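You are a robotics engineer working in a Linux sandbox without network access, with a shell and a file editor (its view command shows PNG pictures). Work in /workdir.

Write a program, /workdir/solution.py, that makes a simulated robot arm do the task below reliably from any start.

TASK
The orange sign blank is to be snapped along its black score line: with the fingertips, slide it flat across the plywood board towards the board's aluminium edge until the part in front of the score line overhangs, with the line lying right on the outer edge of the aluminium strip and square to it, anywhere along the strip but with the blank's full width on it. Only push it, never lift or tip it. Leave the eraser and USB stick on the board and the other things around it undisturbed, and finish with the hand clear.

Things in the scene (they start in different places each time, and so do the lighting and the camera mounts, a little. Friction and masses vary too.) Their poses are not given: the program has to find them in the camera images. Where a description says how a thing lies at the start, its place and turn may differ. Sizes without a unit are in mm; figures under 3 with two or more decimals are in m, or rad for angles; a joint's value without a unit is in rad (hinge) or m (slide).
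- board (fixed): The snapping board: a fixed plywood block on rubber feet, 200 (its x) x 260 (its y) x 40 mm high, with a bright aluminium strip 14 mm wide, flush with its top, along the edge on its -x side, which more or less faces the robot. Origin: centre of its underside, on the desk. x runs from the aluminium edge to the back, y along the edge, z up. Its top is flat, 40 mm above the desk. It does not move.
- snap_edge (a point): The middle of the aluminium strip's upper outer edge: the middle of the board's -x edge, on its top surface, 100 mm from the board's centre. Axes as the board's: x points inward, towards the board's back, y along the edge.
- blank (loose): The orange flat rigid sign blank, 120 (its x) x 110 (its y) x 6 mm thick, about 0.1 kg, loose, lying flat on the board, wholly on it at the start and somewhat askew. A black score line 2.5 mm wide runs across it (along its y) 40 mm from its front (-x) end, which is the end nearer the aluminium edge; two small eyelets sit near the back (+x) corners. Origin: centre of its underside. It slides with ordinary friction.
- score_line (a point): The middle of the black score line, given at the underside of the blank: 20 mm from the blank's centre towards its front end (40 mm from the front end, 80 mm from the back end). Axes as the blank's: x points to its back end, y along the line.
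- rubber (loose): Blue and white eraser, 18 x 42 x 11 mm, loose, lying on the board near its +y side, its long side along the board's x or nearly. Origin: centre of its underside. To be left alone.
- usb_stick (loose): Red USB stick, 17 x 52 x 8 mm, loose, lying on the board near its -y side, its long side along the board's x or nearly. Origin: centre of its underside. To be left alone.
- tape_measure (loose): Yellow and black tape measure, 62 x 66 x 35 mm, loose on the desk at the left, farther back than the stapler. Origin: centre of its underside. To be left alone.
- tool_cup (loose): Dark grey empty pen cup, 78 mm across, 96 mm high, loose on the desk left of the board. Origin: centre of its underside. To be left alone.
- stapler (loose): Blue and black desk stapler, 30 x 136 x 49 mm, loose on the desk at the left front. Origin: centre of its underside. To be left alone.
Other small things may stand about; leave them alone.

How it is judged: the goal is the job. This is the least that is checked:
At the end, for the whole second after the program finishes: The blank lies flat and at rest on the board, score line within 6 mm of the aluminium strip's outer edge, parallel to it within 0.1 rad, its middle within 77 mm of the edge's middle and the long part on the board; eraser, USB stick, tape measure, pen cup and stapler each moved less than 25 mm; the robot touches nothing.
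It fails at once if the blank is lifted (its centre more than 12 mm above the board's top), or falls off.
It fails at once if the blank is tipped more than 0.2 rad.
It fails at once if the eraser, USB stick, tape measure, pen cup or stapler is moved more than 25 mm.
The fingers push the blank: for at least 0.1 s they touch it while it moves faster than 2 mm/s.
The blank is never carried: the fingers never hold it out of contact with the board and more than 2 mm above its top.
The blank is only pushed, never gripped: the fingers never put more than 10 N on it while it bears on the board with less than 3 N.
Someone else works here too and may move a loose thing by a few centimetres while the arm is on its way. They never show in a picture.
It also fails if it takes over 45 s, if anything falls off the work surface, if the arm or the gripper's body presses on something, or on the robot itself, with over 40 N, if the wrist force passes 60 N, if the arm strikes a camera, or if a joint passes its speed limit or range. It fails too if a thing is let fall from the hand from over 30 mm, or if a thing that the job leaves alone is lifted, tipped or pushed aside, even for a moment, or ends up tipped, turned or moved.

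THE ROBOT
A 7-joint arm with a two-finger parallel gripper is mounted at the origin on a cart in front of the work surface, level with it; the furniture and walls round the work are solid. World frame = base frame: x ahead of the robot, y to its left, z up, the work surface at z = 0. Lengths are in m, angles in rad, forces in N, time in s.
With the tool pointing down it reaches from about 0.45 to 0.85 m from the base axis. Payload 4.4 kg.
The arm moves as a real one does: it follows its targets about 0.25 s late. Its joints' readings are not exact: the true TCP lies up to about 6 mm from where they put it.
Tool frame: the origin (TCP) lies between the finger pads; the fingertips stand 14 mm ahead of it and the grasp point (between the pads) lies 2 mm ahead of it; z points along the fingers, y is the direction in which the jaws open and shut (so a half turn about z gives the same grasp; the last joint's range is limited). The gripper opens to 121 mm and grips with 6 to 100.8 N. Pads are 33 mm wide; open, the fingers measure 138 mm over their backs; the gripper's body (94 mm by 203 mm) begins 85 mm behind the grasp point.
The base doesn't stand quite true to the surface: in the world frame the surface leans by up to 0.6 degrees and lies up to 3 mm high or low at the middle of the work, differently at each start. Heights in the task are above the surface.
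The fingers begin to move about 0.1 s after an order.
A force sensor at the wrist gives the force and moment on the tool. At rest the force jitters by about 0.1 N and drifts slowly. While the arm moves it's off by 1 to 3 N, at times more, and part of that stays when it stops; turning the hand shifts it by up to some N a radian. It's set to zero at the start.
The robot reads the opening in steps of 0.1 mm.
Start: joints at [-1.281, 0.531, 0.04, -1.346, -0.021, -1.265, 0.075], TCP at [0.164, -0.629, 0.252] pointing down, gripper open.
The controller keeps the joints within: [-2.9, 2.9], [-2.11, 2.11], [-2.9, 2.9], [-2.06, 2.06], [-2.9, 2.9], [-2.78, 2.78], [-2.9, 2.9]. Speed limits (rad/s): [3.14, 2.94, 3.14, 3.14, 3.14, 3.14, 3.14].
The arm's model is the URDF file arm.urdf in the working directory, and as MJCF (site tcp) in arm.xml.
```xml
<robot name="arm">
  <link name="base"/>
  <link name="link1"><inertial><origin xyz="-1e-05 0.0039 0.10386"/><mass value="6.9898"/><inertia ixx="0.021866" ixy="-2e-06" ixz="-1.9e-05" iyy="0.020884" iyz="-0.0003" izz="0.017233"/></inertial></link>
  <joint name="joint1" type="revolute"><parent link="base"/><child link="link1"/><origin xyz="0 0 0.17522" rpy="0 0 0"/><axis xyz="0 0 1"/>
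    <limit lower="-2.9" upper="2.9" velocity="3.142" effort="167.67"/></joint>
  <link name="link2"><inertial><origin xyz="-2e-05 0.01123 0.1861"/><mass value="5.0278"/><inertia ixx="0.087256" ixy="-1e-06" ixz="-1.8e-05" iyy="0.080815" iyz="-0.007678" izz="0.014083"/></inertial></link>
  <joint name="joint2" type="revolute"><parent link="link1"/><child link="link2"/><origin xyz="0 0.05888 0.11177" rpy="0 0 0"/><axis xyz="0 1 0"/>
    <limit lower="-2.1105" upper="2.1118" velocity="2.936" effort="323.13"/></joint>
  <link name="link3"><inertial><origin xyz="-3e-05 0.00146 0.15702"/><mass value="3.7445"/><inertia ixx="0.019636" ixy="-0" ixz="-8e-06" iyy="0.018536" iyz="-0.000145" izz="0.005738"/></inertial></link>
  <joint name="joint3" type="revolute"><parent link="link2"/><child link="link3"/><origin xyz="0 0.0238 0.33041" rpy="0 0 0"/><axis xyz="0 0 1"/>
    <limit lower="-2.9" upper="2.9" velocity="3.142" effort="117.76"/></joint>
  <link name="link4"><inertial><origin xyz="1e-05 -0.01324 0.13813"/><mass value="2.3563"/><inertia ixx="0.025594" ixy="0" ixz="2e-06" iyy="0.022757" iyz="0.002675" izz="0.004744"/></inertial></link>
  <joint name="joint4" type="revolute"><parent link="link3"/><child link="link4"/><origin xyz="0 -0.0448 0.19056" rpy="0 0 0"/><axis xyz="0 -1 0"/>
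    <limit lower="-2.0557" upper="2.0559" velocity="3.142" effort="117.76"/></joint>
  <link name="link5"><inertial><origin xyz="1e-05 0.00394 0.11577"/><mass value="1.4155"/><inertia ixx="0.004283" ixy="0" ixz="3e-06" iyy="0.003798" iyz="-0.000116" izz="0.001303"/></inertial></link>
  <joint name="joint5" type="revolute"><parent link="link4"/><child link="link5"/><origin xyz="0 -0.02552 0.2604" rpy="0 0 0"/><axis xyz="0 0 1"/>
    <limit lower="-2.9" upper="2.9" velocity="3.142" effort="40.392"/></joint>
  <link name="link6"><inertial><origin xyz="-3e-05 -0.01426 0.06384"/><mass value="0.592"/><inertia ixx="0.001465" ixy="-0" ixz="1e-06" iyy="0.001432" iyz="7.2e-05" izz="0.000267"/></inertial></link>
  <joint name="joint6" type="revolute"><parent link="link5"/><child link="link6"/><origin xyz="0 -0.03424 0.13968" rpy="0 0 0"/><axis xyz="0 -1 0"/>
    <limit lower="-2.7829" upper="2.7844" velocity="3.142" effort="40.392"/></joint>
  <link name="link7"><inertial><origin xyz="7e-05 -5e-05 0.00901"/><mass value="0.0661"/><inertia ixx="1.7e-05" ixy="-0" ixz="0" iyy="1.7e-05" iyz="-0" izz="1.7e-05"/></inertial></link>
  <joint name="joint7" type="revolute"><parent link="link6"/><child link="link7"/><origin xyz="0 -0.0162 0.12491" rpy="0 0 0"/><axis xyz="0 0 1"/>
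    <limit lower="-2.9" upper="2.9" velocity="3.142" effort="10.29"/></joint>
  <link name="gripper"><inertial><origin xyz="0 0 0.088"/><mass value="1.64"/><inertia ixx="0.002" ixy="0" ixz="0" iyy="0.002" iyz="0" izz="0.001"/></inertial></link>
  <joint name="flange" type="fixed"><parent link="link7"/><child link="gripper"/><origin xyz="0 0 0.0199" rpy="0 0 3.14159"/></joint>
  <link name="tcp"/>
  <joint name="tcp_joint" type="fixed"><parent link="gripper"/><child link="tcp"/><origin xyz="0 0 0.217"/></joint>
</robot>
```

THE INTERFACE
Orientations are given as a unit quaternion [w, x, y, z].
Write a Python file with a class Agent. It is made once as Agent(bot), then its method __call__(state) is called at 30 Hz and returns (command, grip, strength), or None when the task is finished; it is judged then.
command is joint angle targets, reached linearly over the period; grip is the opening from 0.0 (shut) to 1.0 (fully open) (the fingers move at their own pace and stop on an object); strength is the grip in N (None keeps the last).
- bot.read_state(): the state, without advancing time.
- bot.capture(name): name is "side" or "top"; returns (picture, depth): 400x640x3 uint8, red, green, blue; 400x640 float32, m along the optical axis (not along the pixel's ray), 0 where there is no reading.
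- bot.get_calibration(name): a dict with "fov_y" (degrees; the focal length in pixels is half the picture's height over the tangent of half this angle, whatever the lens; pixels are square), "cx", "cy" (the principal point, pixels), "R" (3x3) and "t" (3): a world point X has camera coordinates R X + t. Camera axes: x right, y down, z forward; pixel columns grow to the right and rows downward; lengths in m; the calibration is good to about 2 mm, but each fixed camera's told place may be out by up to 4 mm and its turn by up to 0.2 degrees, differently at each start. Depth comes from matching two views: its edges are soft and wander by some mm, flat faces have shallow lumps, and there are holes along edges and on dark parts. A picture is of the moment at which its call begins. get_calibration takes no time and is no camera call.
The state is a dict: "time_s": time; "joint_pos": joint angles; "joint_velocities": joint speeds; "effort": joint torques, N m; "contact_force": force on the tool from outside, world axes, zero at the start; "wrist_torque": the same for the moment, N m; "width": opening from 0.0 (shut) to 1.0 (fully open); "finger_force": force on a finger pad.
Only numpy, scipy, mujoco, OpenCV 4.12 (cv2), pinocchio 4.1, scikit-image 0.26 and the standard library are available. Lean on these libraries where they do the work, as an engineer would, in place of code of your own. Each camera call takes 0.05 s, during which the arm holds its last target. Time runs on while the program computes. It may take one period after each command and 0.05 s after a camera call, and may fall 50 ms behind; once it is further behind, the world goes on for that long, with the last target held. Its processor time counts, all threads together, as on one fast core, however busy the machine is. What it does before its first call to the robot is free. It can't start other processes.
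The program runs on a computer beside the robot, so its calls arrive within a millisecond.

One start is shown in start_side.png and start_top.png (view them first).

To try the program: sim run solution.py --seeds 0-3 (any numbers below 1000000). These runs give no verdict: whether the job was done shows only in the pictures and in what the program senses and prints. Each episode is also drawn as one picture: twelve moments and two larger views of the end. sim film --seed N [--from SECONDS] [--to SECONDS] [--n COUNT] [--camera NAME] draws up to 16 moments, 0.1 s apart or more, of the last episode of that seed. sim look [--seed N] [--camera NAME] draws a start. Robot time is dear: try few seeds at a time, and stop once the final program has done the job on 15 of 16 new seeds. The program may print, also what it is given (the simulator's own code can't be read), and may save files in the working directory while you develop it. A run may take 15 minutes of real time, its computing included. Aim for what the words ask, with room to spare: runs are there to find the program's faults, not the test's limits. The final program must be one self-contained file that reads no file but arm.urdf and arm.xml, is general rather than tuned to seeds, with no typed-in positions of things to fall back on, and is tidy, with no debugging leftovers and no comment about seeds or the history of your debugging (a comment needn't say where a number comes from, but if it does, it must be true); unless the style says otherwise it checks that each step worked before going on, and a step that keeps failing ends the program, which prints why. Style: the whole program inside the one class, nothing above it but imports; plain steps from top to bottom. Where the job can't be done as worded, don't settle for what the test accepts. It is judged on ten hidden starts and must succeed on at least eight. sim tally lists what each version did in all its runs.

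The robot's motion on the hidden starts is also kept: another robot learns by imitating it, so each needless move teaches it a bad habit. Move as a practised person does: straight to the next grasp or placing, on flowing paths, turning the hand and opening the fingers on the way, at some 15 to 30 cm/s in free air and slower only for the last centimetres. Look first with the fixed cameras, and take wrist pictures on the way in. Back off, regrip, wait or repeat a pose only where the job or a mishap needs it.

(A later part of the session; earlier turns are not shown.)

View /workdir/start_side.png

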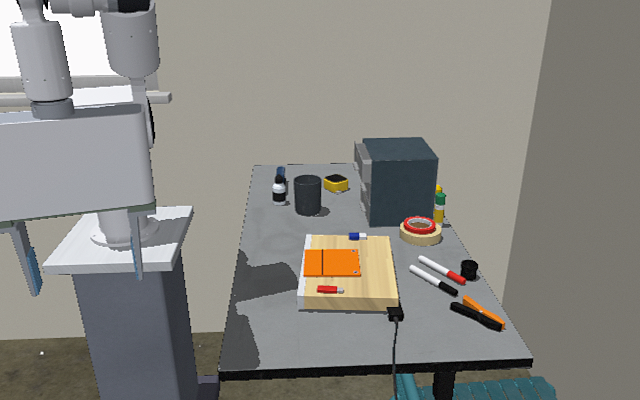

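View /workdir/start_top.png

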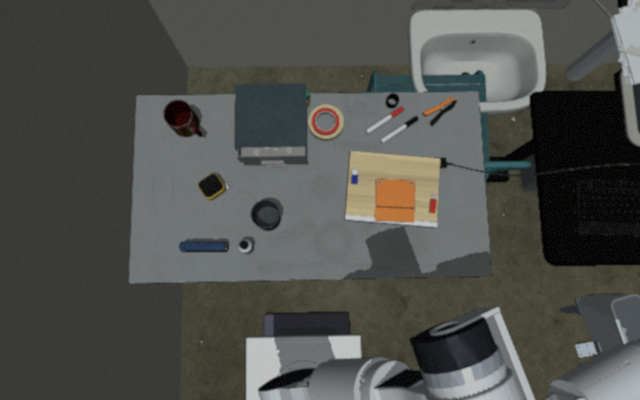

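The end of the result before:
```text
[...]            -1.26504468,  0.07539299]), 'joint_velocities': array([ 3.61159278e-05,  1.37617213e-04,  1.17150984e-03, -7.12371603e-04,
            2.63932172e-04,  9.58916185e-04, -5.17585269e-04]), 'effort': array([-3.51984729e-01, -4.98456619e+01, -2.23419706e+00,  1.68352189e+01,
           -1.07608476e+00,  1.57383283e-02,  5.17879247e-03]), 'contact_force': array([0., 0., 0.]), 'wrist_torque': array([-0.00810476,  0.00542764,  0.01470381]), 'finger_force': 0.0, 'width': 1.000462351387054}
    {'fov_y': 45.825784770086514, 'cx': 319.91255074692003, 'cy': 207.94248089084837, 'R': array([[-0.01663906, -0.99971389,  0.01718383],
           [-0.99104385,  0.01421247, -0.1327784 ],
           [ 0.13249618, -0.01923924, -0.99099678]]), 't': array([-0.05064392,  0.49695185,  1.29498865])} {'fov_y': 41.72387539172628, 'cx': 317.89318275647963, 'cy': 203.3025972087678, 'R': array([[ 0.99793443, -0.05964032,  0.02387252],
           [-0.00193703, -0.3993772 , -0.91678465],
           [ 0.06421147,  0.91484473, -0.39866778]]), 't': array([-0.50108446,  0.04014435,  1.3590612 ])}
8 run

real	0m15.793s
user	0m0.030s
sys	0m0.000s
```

```bash
cd /workdir; cd data; i=0; for k in 247576 331921 205443 274856 291109 288284 555257 506439; do mv g_$k.pkl s$i.pkl; i=$((i+1)); done; cd ..; ls pics
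cat > rect.py <<'E'
import numpy as np, pickle, cv2
def proj(c,X):
    f=200/np.tan(np.radians(c['fov_y'])/2)
    P=X@c['R'].T+c['t']
    return np.stack([f*P[...,0]/P[...,2]+c['cx'],f*P[...,1]/P[...,2]+c['cy']],-1)
def cloud(c,d):
    f=200/np.tan(np.radians(c['fov_y'])/2)
    v,u=np.mgrid[:400,:640]
    P=np.stack([(u-c['cx'])/f*d,(v-c['cy'])/f*d,d],-1)
    return (P-c['t'])@c['R']
def rect(c,im,z,x0=0.38,x1=0.86,y0=-0.48,y1=0.0,r=0.001):
    xs=np.arange(x1,x0,-r); ys=np.arange(y1,y0,-r)
    X=np.stack(np.broadcast_arrays(xs[:,None],ys[None],z),-1)
    uv=proj(c,X).astype(np.float32)
    return cv2.remap(im,uv[...,0],uv[...,1],cv2.INTER_CUBIC)
if __name__=='__main__':
  for n in ('top','side'):
    T=[]
    for s in range(8):
        d=pickle.load(open(f'data/s{s}.pkl','rb'))
        c=d[n+'_cal']
        if s==0: print(-c['R'].T@c['t'])
        T.append(rect(c,d[n][0][0],0.04))
    cv2.imwrite(f'r_{n}.png',np.vstack([np.hstack(T[:4]),np.hstack(T[4:])])[...,::-1])
E
python3 rect.py
```

View /workdir/r_top.png

View /workdir/r_side.png

```text
[ 0.3225657  -0.02791683  1.35902585]
[ 0.41346692 -1.23558863  0.60247807]
```

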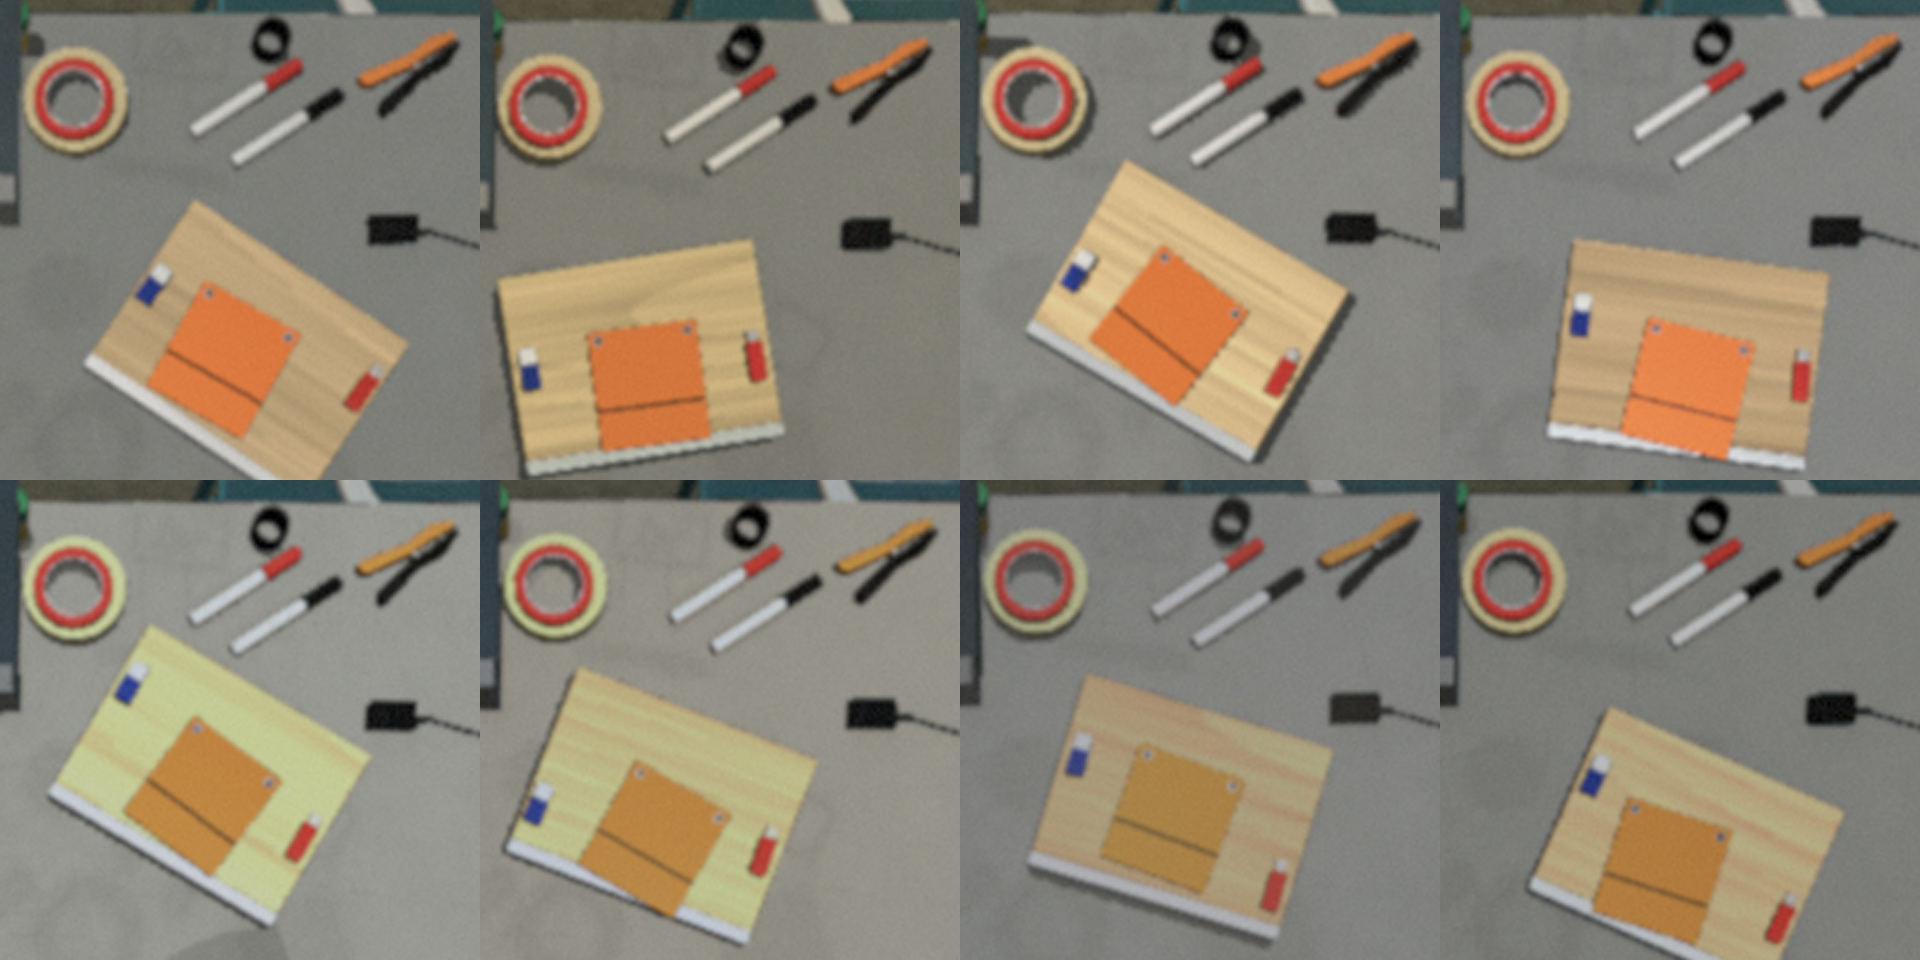

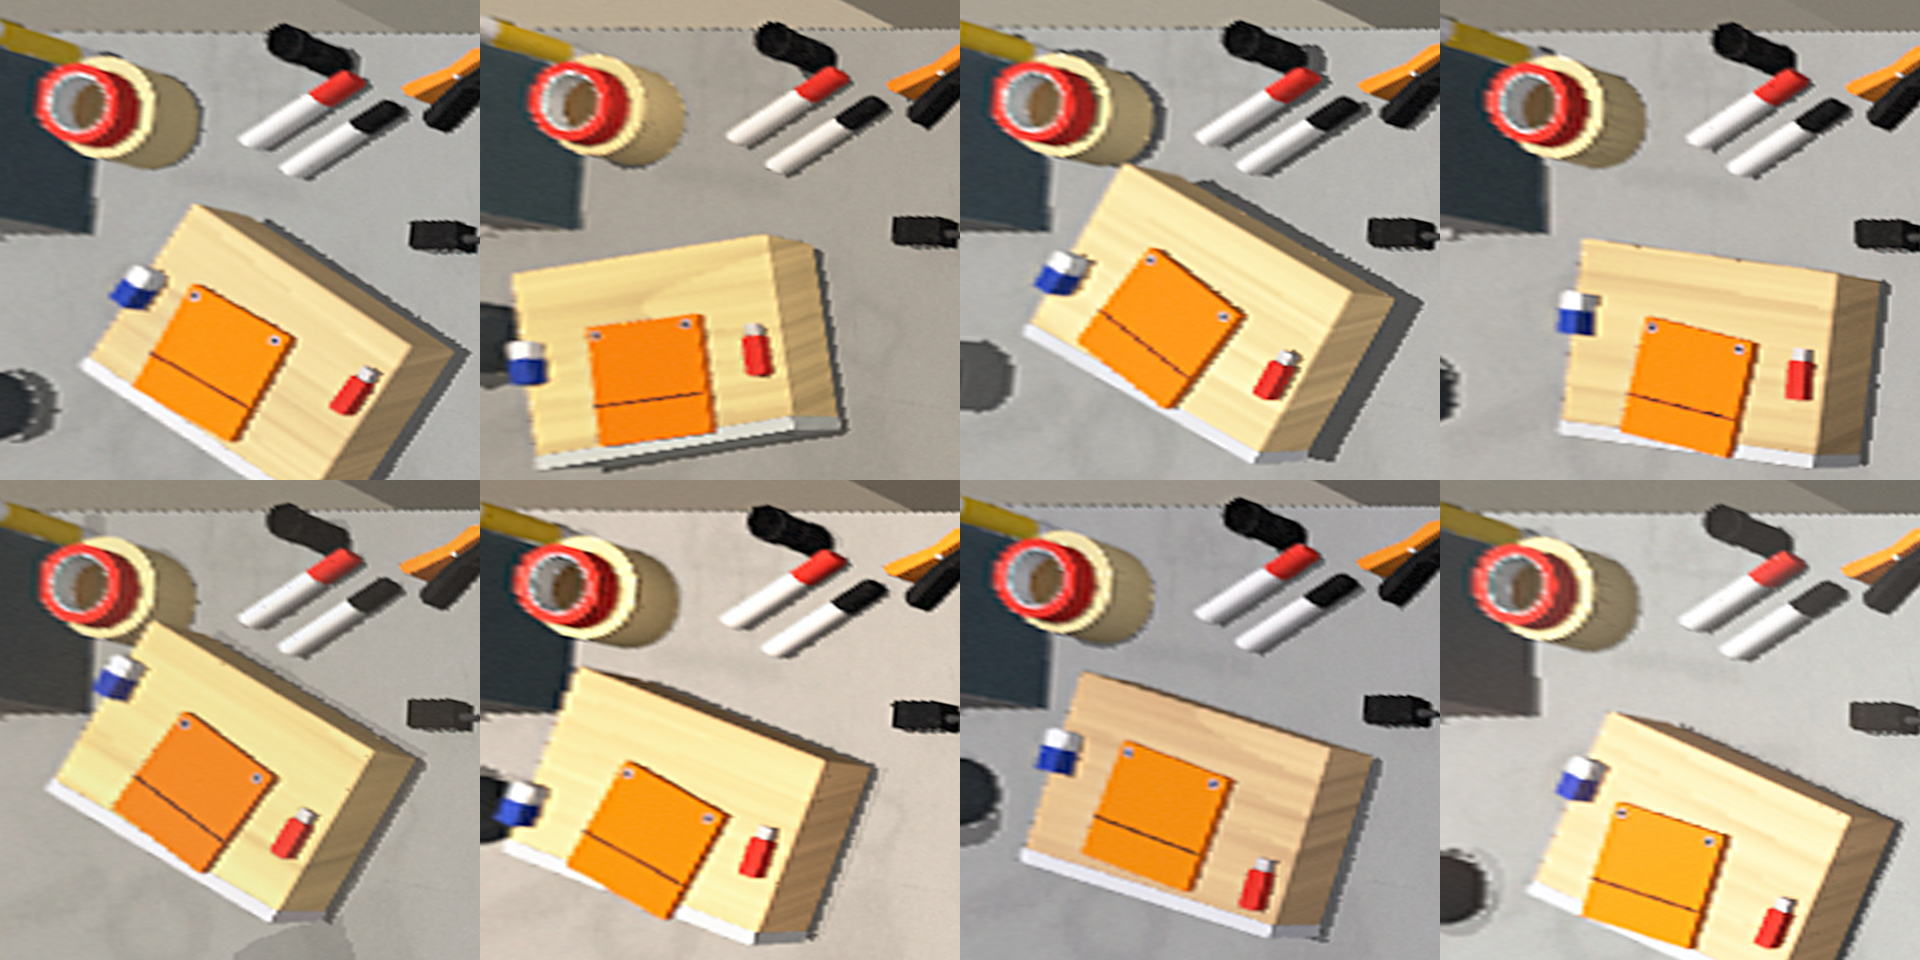

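```bash
cd /workdir; cat > dv.py <<'E'
from rect import *
T=[]
for s in (0,4,6):
    d=pickle.load(open(f'data/s{s}.pkl','rb'))
    row=[]
    for n in ('top','side'):
        c=d[n+'_cal']; im,de=d[n][0]
        z=cloud(c,de)[...,2]
        v=cv2.applyColorMap(np.clip((z+0.01)/0.07*255,0,255).astype(np.uint8),cv2.COLORMAP_TURBO); v[de==0]=0
        row.append(v)
    row.append(d['side'][0][0][...,::-1])
    T.append(np.hstack(row))
    print(np.std(d['top'][0][0].astype(float)-d['top'][1][0]), np.median(np.abs(d['top'][0][1]-d['top'][1][1])),np.median(np.abs(d['side'][0][1]-d['side'][1][1])))
cv2.imwrite('dv.png',np.vstack(T))
E
python3 dv.py
```

View /workdir/dv.png

```text
2.691350300498926 0.003793478 0.003693074
2.8201598115360555 0.003837347 0.003619969
2.8314750299804934 0.0038051605 0.003638655
```

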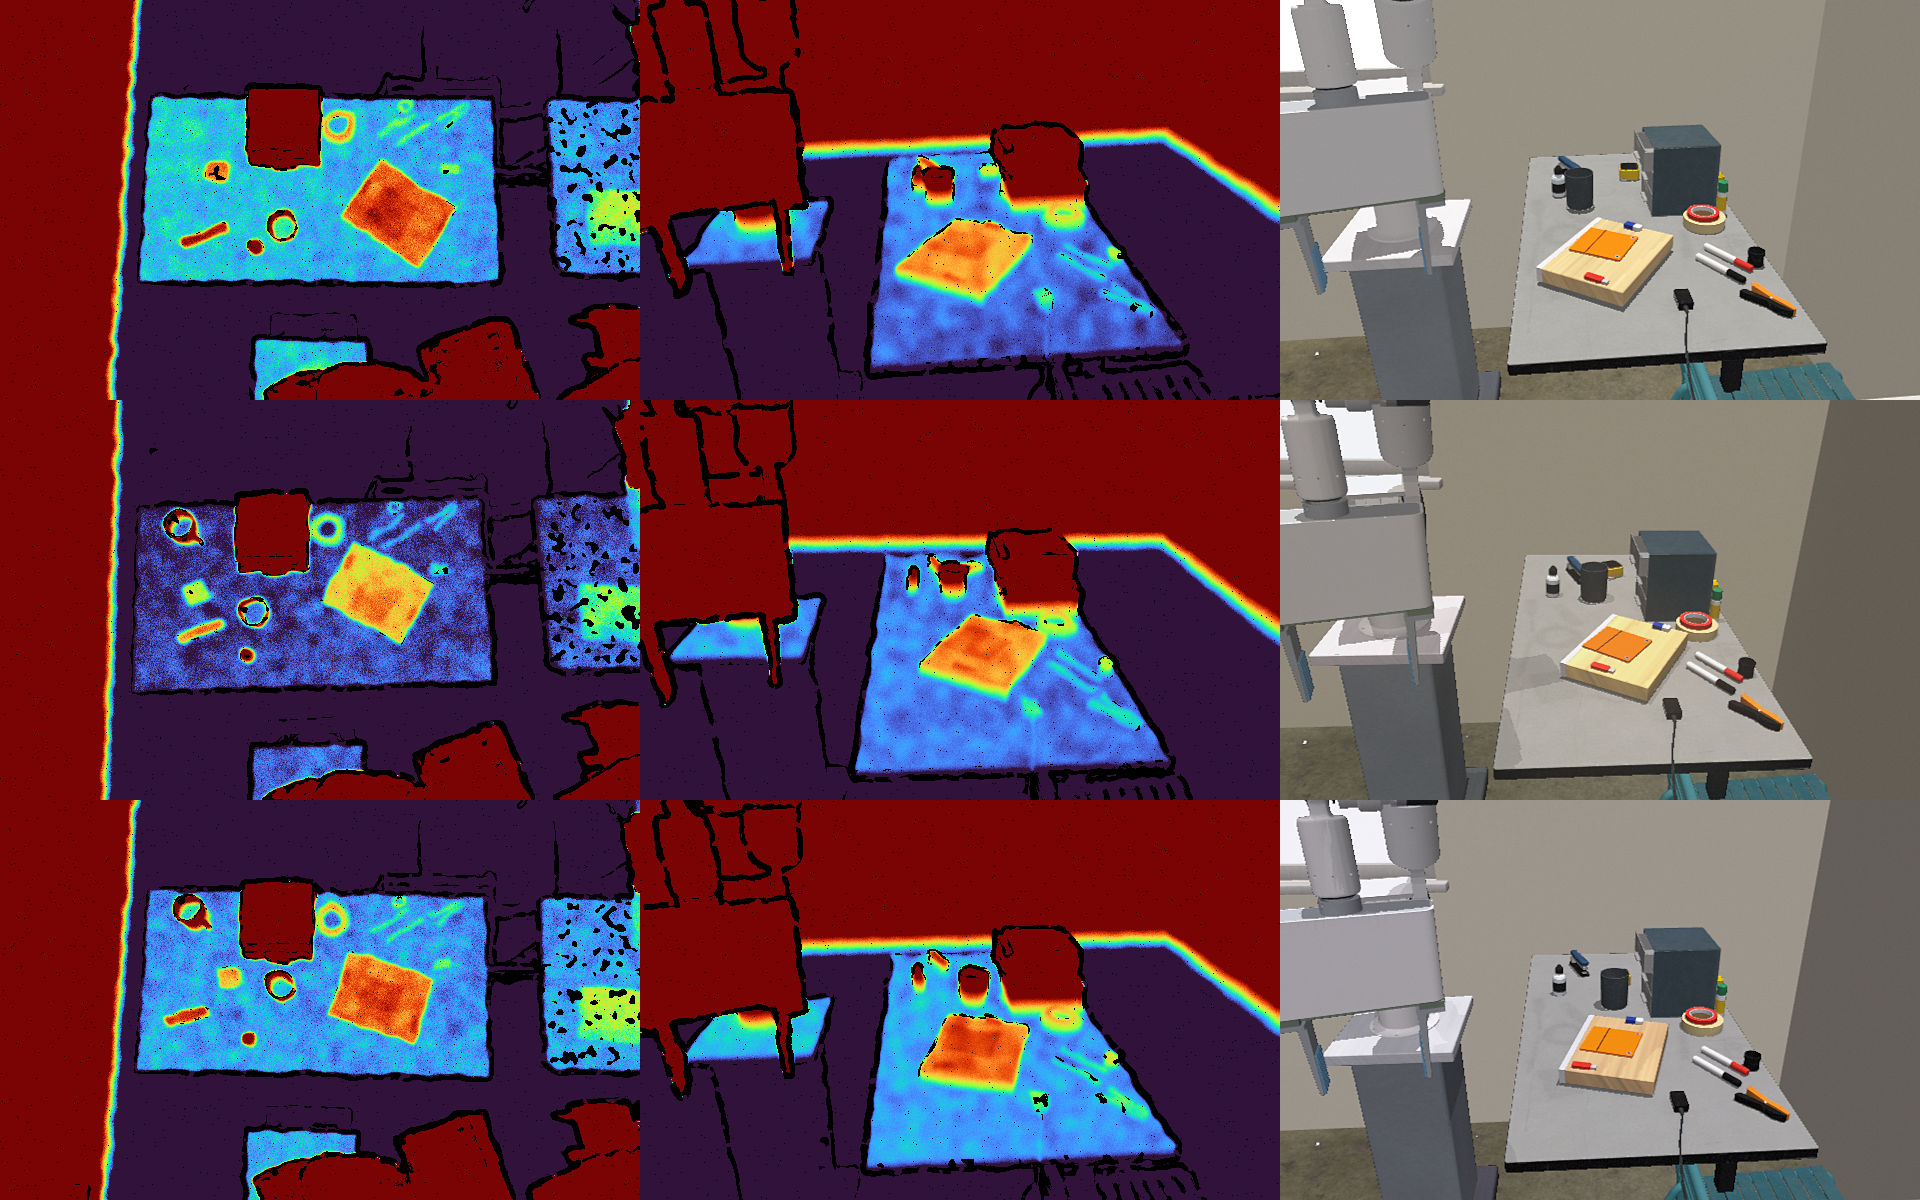

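```bash
cd /workdir; sim look --seed 0; sim look --seed 0 --camera foo; ls pics; cat > z.py <<'E'
from rect import *
import mujoco
m=mujoco.MjModel.from_xml_path('arm.xml'); D=mujoco.MjData(m)
D.qpos[:]=[-1.281, 0.531, 0.04, -1.346, -0.021, -1.265, 0.075]; mujoco.mj_kinematics(m,D); print(D.site_xpos, D.site_xmat.reshape(3,3))
T=[]
for s in (0,1,5):
    d=pickle.load(open(f'data/s{s}.pkl','rb'))
    im=d['side'][0][0]
    T.append(np.hstack([cv2.resize(im[190:320,0:170],None,fx=4,fy=4,interpolation=cv2.INTER_NEAREST),cv2.resize(im[190:320,240:430],None,fx=4,fy=4,interpolation=cv2.INTER_NEAREST)]))
cv2.imwrite('z.png',np.vstack(T)[...,::-1])
for s in range(8):
    d=pickle.load(open(f'data/s{s}.pkl','rb'))
    for n in ('top','side'):
        P=cloud(d[n+'_cal'],d[n][0][1]).reshape(-1,3)
        P=P[(abs(P[:,2])<0.015)&(P[:,0]>0.38)&(P[:,0]<0.8)&(P[:,1]>-0.5)&(P[:,1]<0.1)]
        A=np.c_[P[:,0]-0.55,P[:,1]+0.25,np.ones(len(P))]; k=np.ones(len(P),bool)
        for _ in range(4):
            c=np.linalg.lstsq(A[k],P[k,2],rcond=None)[0]; k=abs(A@c-P[:,2])<0.005
        print(s,n,np.round(c*1000,1),end='   ')
    print()
E
python3 z.py
```

View /workdir/z.png

```text
picture: /workdir/pics/look_1.png
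look_1.png
[[ 0.16422589 -0.62879113  0.25253503]] [[ 2.52843944e-01 -9.67507051e-01  2.16100535e-04]
 [-9.67507075e-01 -2.52843935e-01  6.70287748e-05]
 [-1.02111026e-05 -2.26026616e-04 -9.99999974e-01]]
0 top [0.6 5.9 6. ]   0 side [-1.8 10.8  0.1]   
1 top [-8.4 -0.3  1.4]   1 side [-8.4  1.9 -2. ]   
2 top [2.1 7.9 2.4]   2 side [ 7.2 13.4  0.7]   
3 top [7.3 1.1 1.8]   3 side [11.2  1.  -6.3]   
4 top [-1.6 -0.2 -4.8]   4 side [-3.7 -0.2  0.6]   
5 top [ 1.8  9.9 -8.5]   5 side [ 4.3 11.1  1.3]   
6 top [-3.4  0.8  3.9]   6 side [-3.5  2.3  5. ]   
7 top [10.   9.9  3.1]   7 side [ 5.8 11.5  0.1]   
refused: cameras: side, top
```

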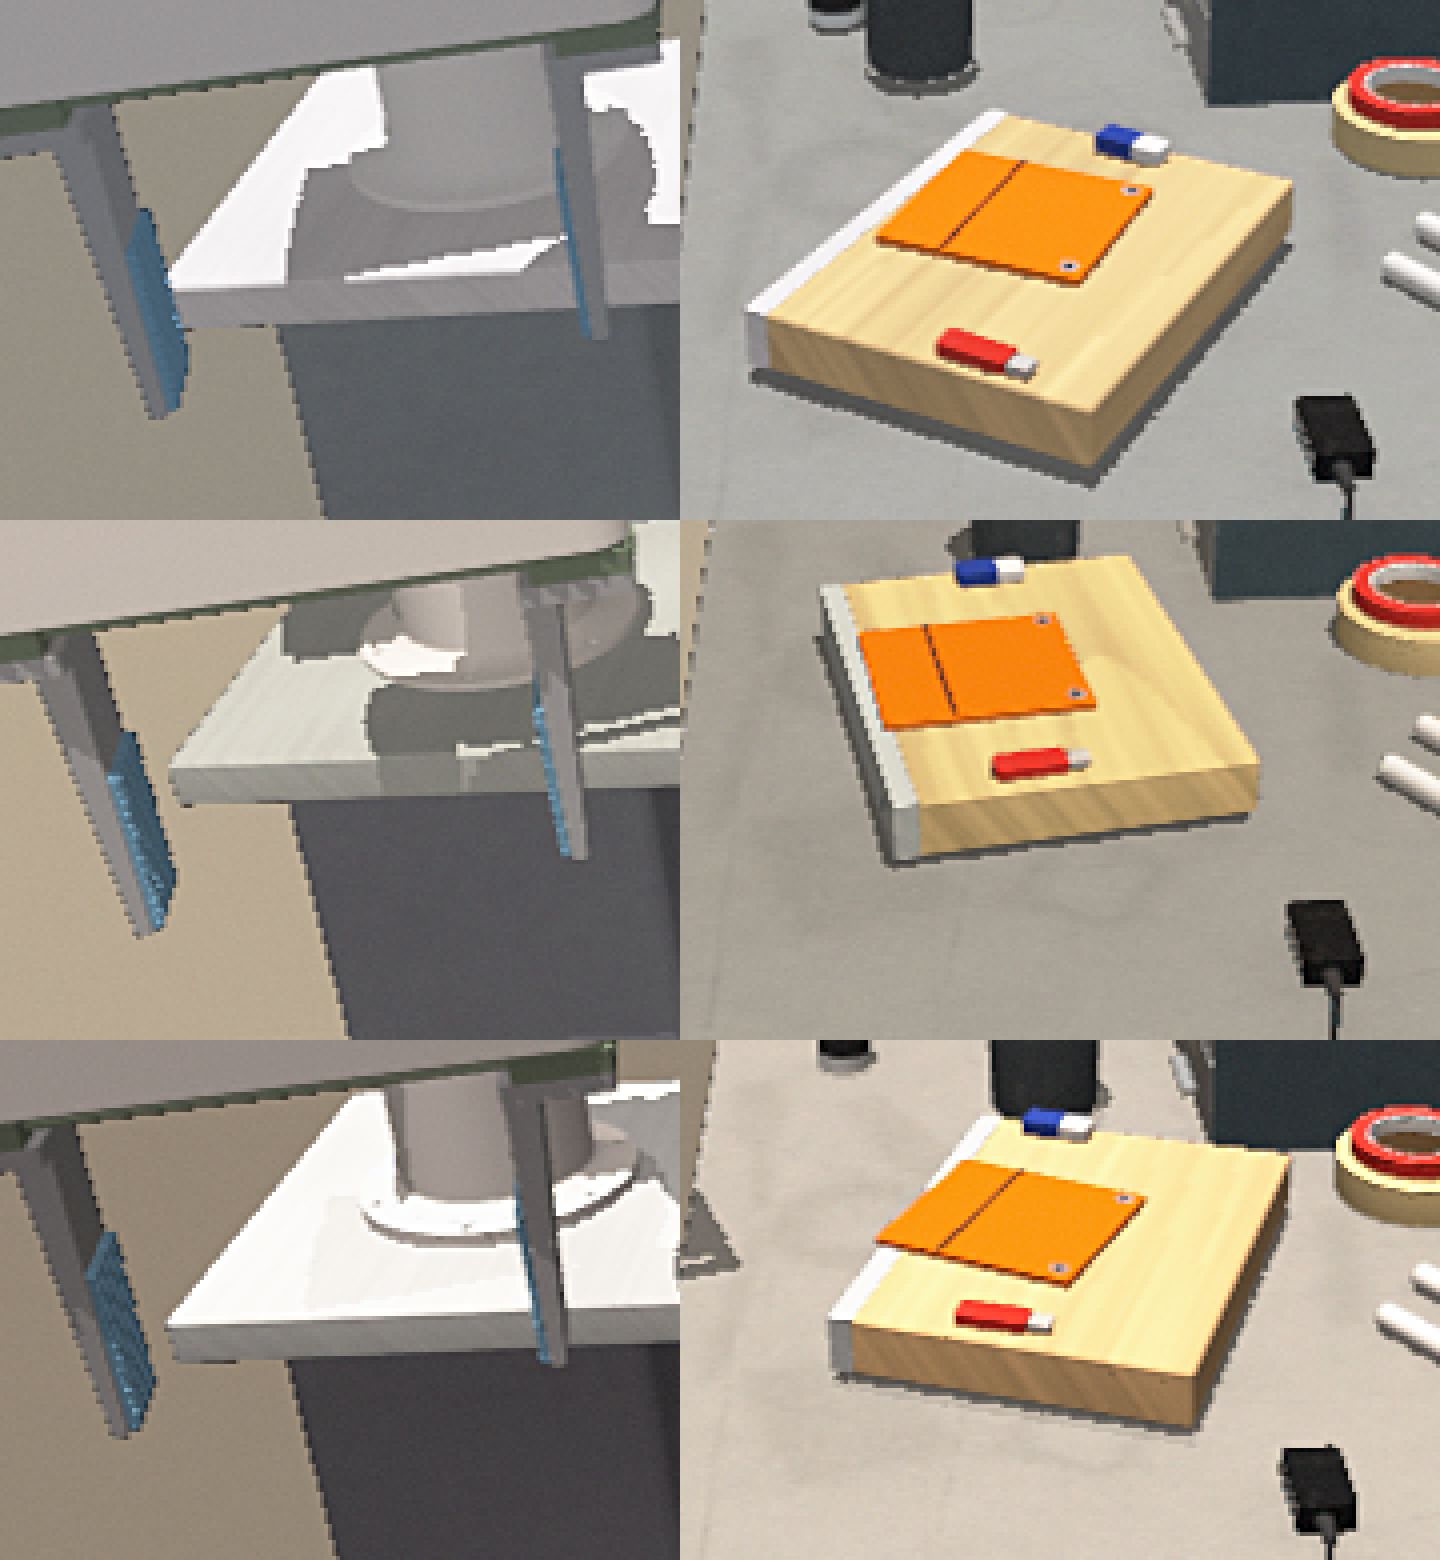

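```bash
cd /workdir; cat > solution.py <<'E'
import os

import cv2
import mujoco
import numpy as np
from scipy.ndimage import gaussian_filter1d
from scipy.spatial.transform import Rotation


class Agent:
    """Pushes the sign blank with two fingertips until its score line lies on the board's edge.

    Poses are in the board's frame (x inward from the aluminium edge, y along it, z above the
    desk) unless said otherwise: (x, y, yaw) for things, (x, y, z, yaw) for the fingertips.
    """

    # Sizes of the things and of the hand (m).
    BOARD = np.array([0.200, 0.260])
    BOARD_TOP = 0.040
    STRIP = 0.014
    BLANK = np.array([0.120, 0.110])
    BLANK_TOP = 0.046
    LINE = -0.020
    PAD = 0.033
    FINGER = 0.0085
    TIP = 0.014
    MAX_OPENING = 0.121

    # How the job is done (m, s, N).
    PERIOD = 1 / 30
    LAG = 0.25
    OPENING = 0.066
    STAND_OFF = 0.015
    FEEL_FROM = 0.010
    FEEL_SPEED = 0.010
    TOUCH_FORCE = 3.0
    SKIM = 0.002
    TRAVEL_SPEED = 0.27
    PUSH_SPEED = 0.05
    CLEAR = 0.12

    def __init__(self, bot):
        self.bot = bot
        cv2.setNumThreads(1)
        self.model = mujoco.MjModel.from_xml_path("arm.xml")
        self.data = mujoco.MjData(self.model)
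        self.views = {}
        self.strokes = []
        self.steps = self.job()

    def __call__(self, state):
        self.state = state
        try:
            next(self.steps)
        except StopIteration:
            return None
        except RuntimeError as why:
            print("Stopped:", why)
            return None
        self.joints = self.solve_joints(self.target(self.now() + self.PERIOD))
        return self.joints, self.OPENING / self.MAX_OPENING, 40.0

    # ---- The job

    def job(self):
        self.joints = np.array(self.state["joint_pos"])
        self.find_board()
        self.origin = self.fingertips()
        self.look()
        land = self.landing()
        d = land - self.goal()
        T = self.stroke(d * [1, 1, 0, 1], self.TRAVEL_SPEED)
        self.stroke(d * [0, 0, 1, 0], 0.2, delay=T - 1.1)
        while self.now() < self.end_time() - 0.3:
            yield from self.wait(0.3)
            self.look()
            d = (self.landing() - self.goal())
            if np.hypot(*d[:2]) > 0.004:
                self.stroke(d, 0.1)
        self.stroke([0, 0, -0.025, 0], self.FEEL_SPEED, ramp=0.2)
        yield from self.wait(0.7)
        f = []
        while self.now() < self.end_time():
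            f.append(self.state["contact_force"][2])
            if f[-1] - np.median(f[-12:]) > self.TOUCH_FORCE:
                break
            yield
        else:
            raise RuntimeError("no touch")
        here = self.fingertips()
        print("touch", self.now(), here, self.target(self.now()))
        self.halt()
        self.origin[2] = here[2] + self.SKIM
        yield from self.wait(0.6)
        self.look()
        x = self.push_end()
        self.stroke([x - self.goal()[0], 0, 0, 0], self.PUSH_SPEED)
        for _ in range(12):
            yield from self.wait(0.2)
            self.look()
            d = self.push_end() - self.goal()[0]
            if d < -0.001:
                self.stroke([d, 0, 0, 0], self.PUSH_SPEED)
        self.stroke([0.02, 0, 0, 0], 0.1)
        self.stroke([0, 0, self.CLEAR, 0], 0.2, delay=0.15)
        yield from self.wait(self.end_time() - self.now() + self.LAG)
        self.look()

    def landing(self):
        x, y, yaw = self.blank
        back = self.BLANK[0] / 2
        skew = (self.OPENING / 2 + self.FINGER) * abs(np.tan(yaw))
        return np.array([x + back * np.cos(yaw) + skew + self.STAND_OFF + self.PAD / 2,
                         y + back * np.sin(yaw), self.BOARD_TOP + self.FEEL_FROM, 0.0])

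    def gap(self):
        return self.blank[0] + self.LINE * np.cos(self.blank[2]) + self.BOARD[0] / 2

    def push_end(self):
        return self.hand_in_picture[0] - self.gap()

    # ---- Seeing

    def find_board(self):
        """Finds the desk and the board as each camera sees them, and the board in the world."""
        pictures = {name: self.bot.capture(name) for name in ("top", "side")}
        pose = None
        for name, (picture, depth) in pictures.items():
            cal = self.bot.get_calibration(name)
            focal = picture.shape[0] / 2 / np.tan(np.radians(cal["fov_y"]) / 2)
            K = np.array([[focal, 0, cal["cx"]], [0, focal, cal["cy"]], [0, 0, 1]])
            R, t = np.asarray(cal["R"]), np.asarray(cal["t"])
            rows, cols = np.indices(depth.shape)
            rays = np.stack([cols, rows, np.ones_like(rows)], -1) @ np.linalg.inv(K).T
            points = (rays * depth[..., None] - t) @ R
            view = {"P": K @ np.c_[R, t], "eye": -R.T @ t, "desk": np.zeros(3), "board": np.eye(3)}
            warmth = self.warmth(picture)
            if pose is None:
                plywood = (abs(points[..., 2] - self.BOARD_TOP) < 0.022) & (warmth > 0.15)
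                pose, cover = self.search_rectangle(
                    view, plywood, self.BOARD_TOP, self.BOARD - [self.STRIP, 0],
                    centre=(0.6, 0.0), reach=0.6, cell=0.006, yaws=np.arange(-1.2, 1.21, 0.05))
                if cover < 0.7:
                    raise RuntimeError("the board is not to be seen")
                pose[:2] -= self.STRIP / 2 * np.array([np.cos(pose[2]), np.sin(pose[2])])
            view["desk"] = self.fit_desk(points[::2, ::2].reshape(-1, 3), pose[:2])
            x, y = self.BOARD / 2
            lines = [(warmth, "edge", (self.STRIP - x, y), (self.STRIP - x, -y), self.BOARD_TOP)]
            lines += [(warmth, "edge", a, b, self.BOARD_TOP)
                      for a, b, faces_eye in self.sides(view, pose, self.BOARD)[1:] if not faces_eye]
            view["pose"], found = self.fit_lines(view, pose, lines, (0.022, 0.008, 0.006))
            view["found"] = found
            if found[0] < 0.3:
                raise RuntimeError(f"the aluminium strip is not to be seen by the {name} camera")
            view["board"] = self.planar(view["pose"])
            self.views[name] = view
            pose = view["pose"]
        top, side = self.views["top"], self.views["side"]
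        # The side camera looks along y at a low angle, so it has little say in y.
        pose = top["pose"] + [0.5, 0.2, 0.5] * (side["pose"] - top["pose"])
        slope = (top["desk"][:2] + side["desk"][:2]) / 2
        # The desk lies within a few mm of z = 0, which counts as a third reading of its height.
        height = (top["desk"] + side["desk"]) @ np.r_[pose[:2], 1] / 3
        self.board_turn = (Rotation.from_rotvec([slope[1], -slope[0], 0])
                           * Rotation.from_rotvec([0, 0, pose[2]]))
        self.board_place = np.r_[pose[:2], height]

    def look(self, name="side"):
        """Finds the blank in a new picture, and notes where the fingertips were at that moment."""
        self.state = self.bot.read_state()
        hand = self.fingertips()
        picture, _ = self.bot.capture(name)
        view = self.views[name]
        warmth = self.warmth(picture)
        on_board = self.rectify(view, warmth, self.BOARD_TOP, np.zeros(3), 0.09, 0.004)
        orange = warmth > np.mean(np.percentile(on_board, [35, 92]))
        pose, cover = self.search_rectangle(
            view, orange, self.BLANK_TOP, self.BLANK,
            centre=(0.0, 0.0), reach=0.19, cell=0.004, yaws=np.arange(-0.75, 0.76, 0.05))
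        half = self.BLANK[1] / 2
        lines = [(picture[..., 0].astype(np.float32) / 255, "line",
                  (self.LINE, half), (self.LINE, -half), self.BLANK_TOP)]
        lines += [(warmth, "edge", a, b, self.BOARD_TOP if faces_eye else self.BLANK_TOP)
                  for a, b, faces_eye in self.sides(view, pose, self.BLANK)]
        pose, found = self.fit_lines(view, pose, lines, (0.010, 0.006))
        self.quality = cover, found
        if cover < 0.6 or found[0] < 0.4:
            return False
        self.blank, self.hand_in_picture = pose, hand
        return True

    @staticmethod
    def warmth(picture):
        """About 0 on grey, 0.35 on plywood and 0.7 or more on orange, in light or in shadow."""
        red, blue = picture[..., 0].astype(np.float32), picture[..., 2].astype(np.float32)
        return np.clip((red - blue) / (red + 10), 0, 1)

    @staticmethod
    def planar(pose):
        c, s = np.cos(pose[2]), np.sin(pose[2])
        return np.array([[c, -s, pose[0]], [s, c, pose[1]], [0, 0, 1]])

    @staticmethod
    def fit_desk(points, centre):
        """The plane z = a x + b y + c through the desk's points round the board."""
        points = points[(np.linalg.norm(points[:, :2] - centre, axis=1) < 0.35) & (abs(points[:, 2]) < 0.02)]
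        A = np.c_[points[:, :2], np.ones(len(points))]
        keep = np.ones(len(points), bool)
        for band in (0.010, 0.006, 0.005, 0.005):
            plane = np.linalg.lstsq(A[keep], points[keep, 2], rcond=None)[0]
            keep = abs(A @ plane - points[:, 2]) < band
        return plane

    def homography(self, view, pose, height):
        """From (x, y) in a thing's own frame, at a height above the desk, to pixels."""
        to_world = np.array([[1, 0, 0], [0, 1, 0], view["desk"] + [0, 0, height], [0, 0, 1]])
        return view["P"] @ to_world @ view["board"] @ self.planar(pose)

    def rectify(self, view, image, height, pose, reach, cell):
        """The image as from straight above, out to reach from pose: x in columns, y in rows."""
        grid = np.array([[cell, 0, -reach], [0, cell, -reach], [0, 0, 1]])
        size = round(2 * reach / cell) + 1
        return cv2.warpPerspective(image, self.homography(view, pose, height) @ grid, (size, size),
                                   flags=cv2.INTER_LINEAR | cv2.WARP_INVERSE_MAP)

    def search_rectangle(self, view, mask, height, size, centre, reach, cell, yaws):
        """The rough pose of the rectangle that the mask covers best, and the share it covers."""
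        mask = mask.astype(np.float32)
        box = tuple(int(n) for n in 2 * np.round((size / cell - 1) / 2) + 1)
        best, cover = None, -1.0
        for yaw in yaws:
            frame = np.r_[centre, yaw]
            flat = self.rectify(view, mask, height, frame, reach, cell)
            _, share, _, at = cv2.minMaxLoc(cv2.blur(flat, box, borderType=cv2.BORDER_CONSTANT))
            if share > cover:
                place = self.planar(frame) @ np.r_[np.array(at) * cell - reach, 1]
                best, cover = np.r_[place[:2], yaw], share
        return best, cover

    def sides(self, view, pose, size):
        """A box's sides, anticlockwise from its front: their ends and whether they face the camera."""
        eye = np.linalg.solve(view["board"] @ self.planar(pose), np.r_[view["eye"][:2], 1])[:2]
        corners = size / 2 * [(-1, 1), (-1, -1), (1, -1), (1, 1)]
        return [(a, b, (eye - (a + b) / 2) @ (a + b) > 0)
                for a, b in zip(corners, np.roll(corners, -1, axis=0))]

    def fit_lines(self, view, pose, lines, reaches):
        """Refines a pose so that the thing's lines lie on those in the images.

        Each is (image, kind, start, end, height): an "edge" is brighter on its left, a "line" is
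        dark. Returns the pose and, for each line, the share of its length that was found.
        """
        count, step = 40, 0.0005
        for reach in reaches:
            across = np.arange(-reach, reach + step / 2, step)
            rows, offsets, seen = [], [], []
            for image, kind, a, b, height in lines:
                along = np.subtract(b, a)
                normal = np.array([along[1], -along[0]]) / np.linalg.norm(along)
                spots = a + np.linspace(0.06, 0.94, count)[:, None] * along
                pixels = cv2.perspectiveTransform(spots[:, None] + across[:, None] * normal,
                                                  self.homography(view, pose, height))
                profile = cv2.remap(image, pixels.astype(np.float32), None, cv2.INTER_LINEAR)
                if kind == "edge":
                    response = -10 * gaussian_filter1d(profile, 2.5, order=1, mode="nearest")
                else:
                    response = np.median(profile, axis=1, keepdims=True) - gaussian_filter1d(profile, 1.5)
                peak = response.max(axis=1, keepdims=True)
                near = abs(across - across[response.argmax(axis=1)][:, None]) < 0.004
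                weight = np.clip(response - peak / 2, 0, None) * near + 1e-9
                offsets.append(weight @ across / weight.sum(axis=1))
                seen.append(peak[:, 0] > 0.07)
                rows.append(np.c_[np.tile(normal, (count, 1)), spots @ [normal[1], -normal[0]]])
            A, offsets, seen = np.vstack(rows), np.concatenate(offsets), np.concatenate(seen)
            weight = seen * 1.0
            for scale in np.geomspace(reach / 2, 0.001, 8):
                shift = np.linalg.lstsq(A * weight[:, None], offsets * weight, rcond=None)[0]
                misfit = abs(A @ shift - offsets)
                weight = seen / (1 + (misfit / scale) ** 2)
            pose = np.r_[(self.planar(pose) @ np.r_[shift[:2], 1])[:2], pose[2] + shift[2]]
        self.dbg = [np.round(1000*np.median((offsets - A @ shift)[i*count:(i+1)*count][seen[i*count:(i+1)*count]]),1) for i in range(len(lines))]
        return pose, (seen & (misfit < 0.002)).reshape(-1, count).mean(axis=1)

    # ---- Moving

    def now(self):
        return self.bot.read_state()["time_s"]

    def wait(self, seconds):
        until = self.now() + seconds
        while self.now() < until:
            yield

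    def stroke(self, shift, speed, delay=0.0, ramp=0.5):
        """Adds a straight move with a soft start and end to those under way; returns its duration."""
        cruise = np.linalg.norm(shift[:3]) / speed
        ramp = min(ramp, max(cruise, 0.2))
        duration = max(cruise, ramp) + ramp
        self.strokes.append((self.now() + delay, duration, ramp, np.array(shift, float)))
        return duration

    def target(self, time):
        """Where the sum of the strokes puts the fingertips at a time."""
        pose = self.origin.copy()
        for start, duration, ramp, shift in self.strokes:
            t = np.clip(time - start, 0, duration)
            ends = np.minimum([t, duration - t], ramp)
            lost = (ramp - ends - ramp / np.pi * np.sin(np.pi * ends / ramp)) / 2
            pose += shift * (t - ramp / 2 + lost[0] - lost[1]) / (duration - ramp)
        return pose

    def goal(self):
        return self.target(np.inf)

    def end_time(self):
        return max((start + duration for start, duration, _, _ in self.strokes), default=0.0)

    def halt(self):
        self.origin, self.strokes = self.target(self.now()), []

    def tool(self, joints):
        """The fingertips' place and the tool's turn in the world."""
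        self.data.qpos[:] = joints
        mujoco.mj_kinematics(self.model, self.data)
        axes = self.data.site("tcp").xmat.reshape(3, 3)
        return self.data.site("tcp").xpos + self.TIP * axes[:, 2], Rotation.from_matrix(axes)

    def fingertips(self):
        """The fingertips' pose according to the joints' readings."""
        place, turn = self.tool(self.state["joint_pos"])
        x_axis = (self.board_turn.inv() * turn).apply([1, 0, 0])
        return np.r_[self.board_turn.inv().apply(place - self.board_place), np.arctan2(x_axis[1], x_axis[0])]

    def solve_joints(self, pose):
        """The joint angles nearest the last ones that put the fingertips at a pose, pointing down."""
        want_place = self.board_place + self.board_turn.apply(pose[:3])
        want_turn = self.board_turn * Rotation.from_euler("xz", [np.pi, pose[3]])
        joints, J = self.joints.copy(), np.zeros((6, 7))
        for _ in range(3):
            place, turn = self.tool(joints)
            mujoco.mj_comPos(self.model, self.data)
            mujoco.mj_jac(self.model, self.data, J[:3], J[3:], place, self.model.body("gripper").id)
            error = np.r_[want_place - place, (want_turn * turn.inv()).as_rotvec()]
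            joints += J.T @ np.linalg.solve(J @ J.T + 1e-5 * np.eye(6), error)
        return np.clip(joints, *(self.model.jnt_range.T * 0.98))
E
cat > off.py <<'E'
import numpy as np,pickle,time,sys,cv2
from solution import Agent
np.set_printoptions(precision=2,suppress=True,linewidth=200)
class Bot:
    def __init__(s,d): s.d=d; s.k=0
    def capture(s,n): return s.d[n][s.k]
    def get_calibration(s,n): return s.d[n+'_cal']
    def read_state(s): return s.d['state']
if __name__=='__main__':
  for s in range(8):
    b=Bot(pickle.load(open(f'data/s{s}.pkl','rb'))); a=Agent(b); a.state=b.read_state()
    t=time.process_time(); a.find_board(); t=time.process_time()-t
    print('seed',s,'%.3f'%t, a.board_place)
    for n in ('top','side'):
        v=a.views[n]; t=time.process_time(); ok=a.look(n); t=time.process_time()-t
        print('  ',n,v['pose']*1000,v['found'],'blank',ok,a.blank*1000,round(a.quality[0],2),a.quality[1],np.array(a.dbg),'%.3f'%t)
E
python3 off.py
```

```text
seed 0 0.070 [ 0.5  -0.25  0.  ]
   top [ 506.47 -245.7  -587.48] [0.8  0.95 1.   0.97] blank True [-19.2   16.31  76.14] 0.98 [1. 1. 1. 1. 1.] [-0.2  0.  -0.2 -0.3 -0.2] 0.008
   side [ 503.13 -246.77 -588.74] [0.85 0.7 ] blank True [-19.89  20.79  66.23] 0.98 [1.   0.97 1.   1.   0.03] [-0.  -0.7 -0.4 -1.4 -4. ] 0.007
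seed 1 0.047 [ 0.51 -0.16  0.  ]
   top [ 503.64 -159.75  157.71] [0.55 0.97 1.  ] blank True [-29.9   -3.43 -28.34] 0.97 [1. 1. 1. 1. 1.] [ 0.1 -0.5 -0.6 -0.8 -0.6] 0.006
   side [ 509.03 -168.45  158.49] [0.75 1.   0.5 ] blank True [-29.37   0.88 -30.81] 0.97 [1.   1.   1.   1.   0.07] [ 0.1 -0.9 -0.  -1.1 -4.4] 0.005
seed 2 0.047 [ 0.55 -0.23  0.  ]
   top [ 549.4  -227.67 -527.75] [0.88 0.97 1.   0.9 ] blank True [ -23.62    9.55 -140.15] 0.98 [1. 1. 1. 1. 1.] [-0.1 -0.7 -0.5 -0.8 -0.4] 0.007
   side [ 546.73 -229.75 -527.96] [0.68 0.7 ] blank True [ -23.96   12.04 -145.48] 0.98 [1.   0.95 1.   0.88 0.1 ] [ 0.  -1.2 -0.3 -1.5 -3.1] 0.006
seed 3 0.048 [ 0.51 -0.25 -0.  ]
   top [ 506.17 -247.72 -134.47] [0.55 0.97 1.  ] blank True [ -34.65   -3.27 -109.75] 0.98 [1. 1. 1. 1. 1.] [ 0.1 -0.7 -0.1 -0.5 -0. ] 0.008
   side [ 508.4  -246.07 -136.57] [0.5  1.   0.68] blank True [ -34.85    2.37 -110.2 ] 0.98 [1.   1.   1.   1.   0.03] [ 0.  -0.7 -0.2 -0.5 -4. ] 0.006
seed 4 0.065 [ 0.57 -0.21 -0.  ]
   top [ 567.41 -210.37 -539.39] [0.82 0.97 1.   0.97] blank True [ -23.94   -4.86 -102.35] 0.97 [0.95 1.   1.   1.   1.  ] [-0.1 -0.4 -0.4 -0.5 -0.4] 0.008
   side [ 569.55 -210.63 -537.09] [0.78 0.5 ] blank True [-23.92  -4.06 -94.51] 0.97 [1.   1.   0.07 0.75 1.  ] [ 0.  -1.  -2.7 -1.7 -0.9] 0.007
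seed 5 0.051 [ 0.54 -0.18 -0.  ]
   top [ 537.56 -181.53 -373.35] [0.6  0.2  1.   0.97] blank True [ -35.81   -6.3  -151.41] 0.97 [0.4 1.  1.  1.  1. ] [-0.  -1.  -0.3 -0.4 -0.4] 0.008
   side [ 534.68 -187.93 -369.39] [0.5  0.47] blank True [ -35.71   -0.56 -141.57] 0.98 [1.   0.72 1.   0.4  0.  ] [ 0.1 -1.3 -0.3 -2.1 -4.7] 0.007
seed 6 0.049 [ 0.54 -0.22  0.  ]
Traceback (most recent call last):
  File "/workdir/off.py", line 16, in <module>
    print('  ',n,v['pose']*1000,v['found'],'blank',ok,a.blank*1000,round(a.quality[0],2),a.quality[1],np.array(a.dbg),'%.3f'%t)
                                                      ^^^^^^^
AttributeError: 'Agent' object has no attribute 'blank'
```

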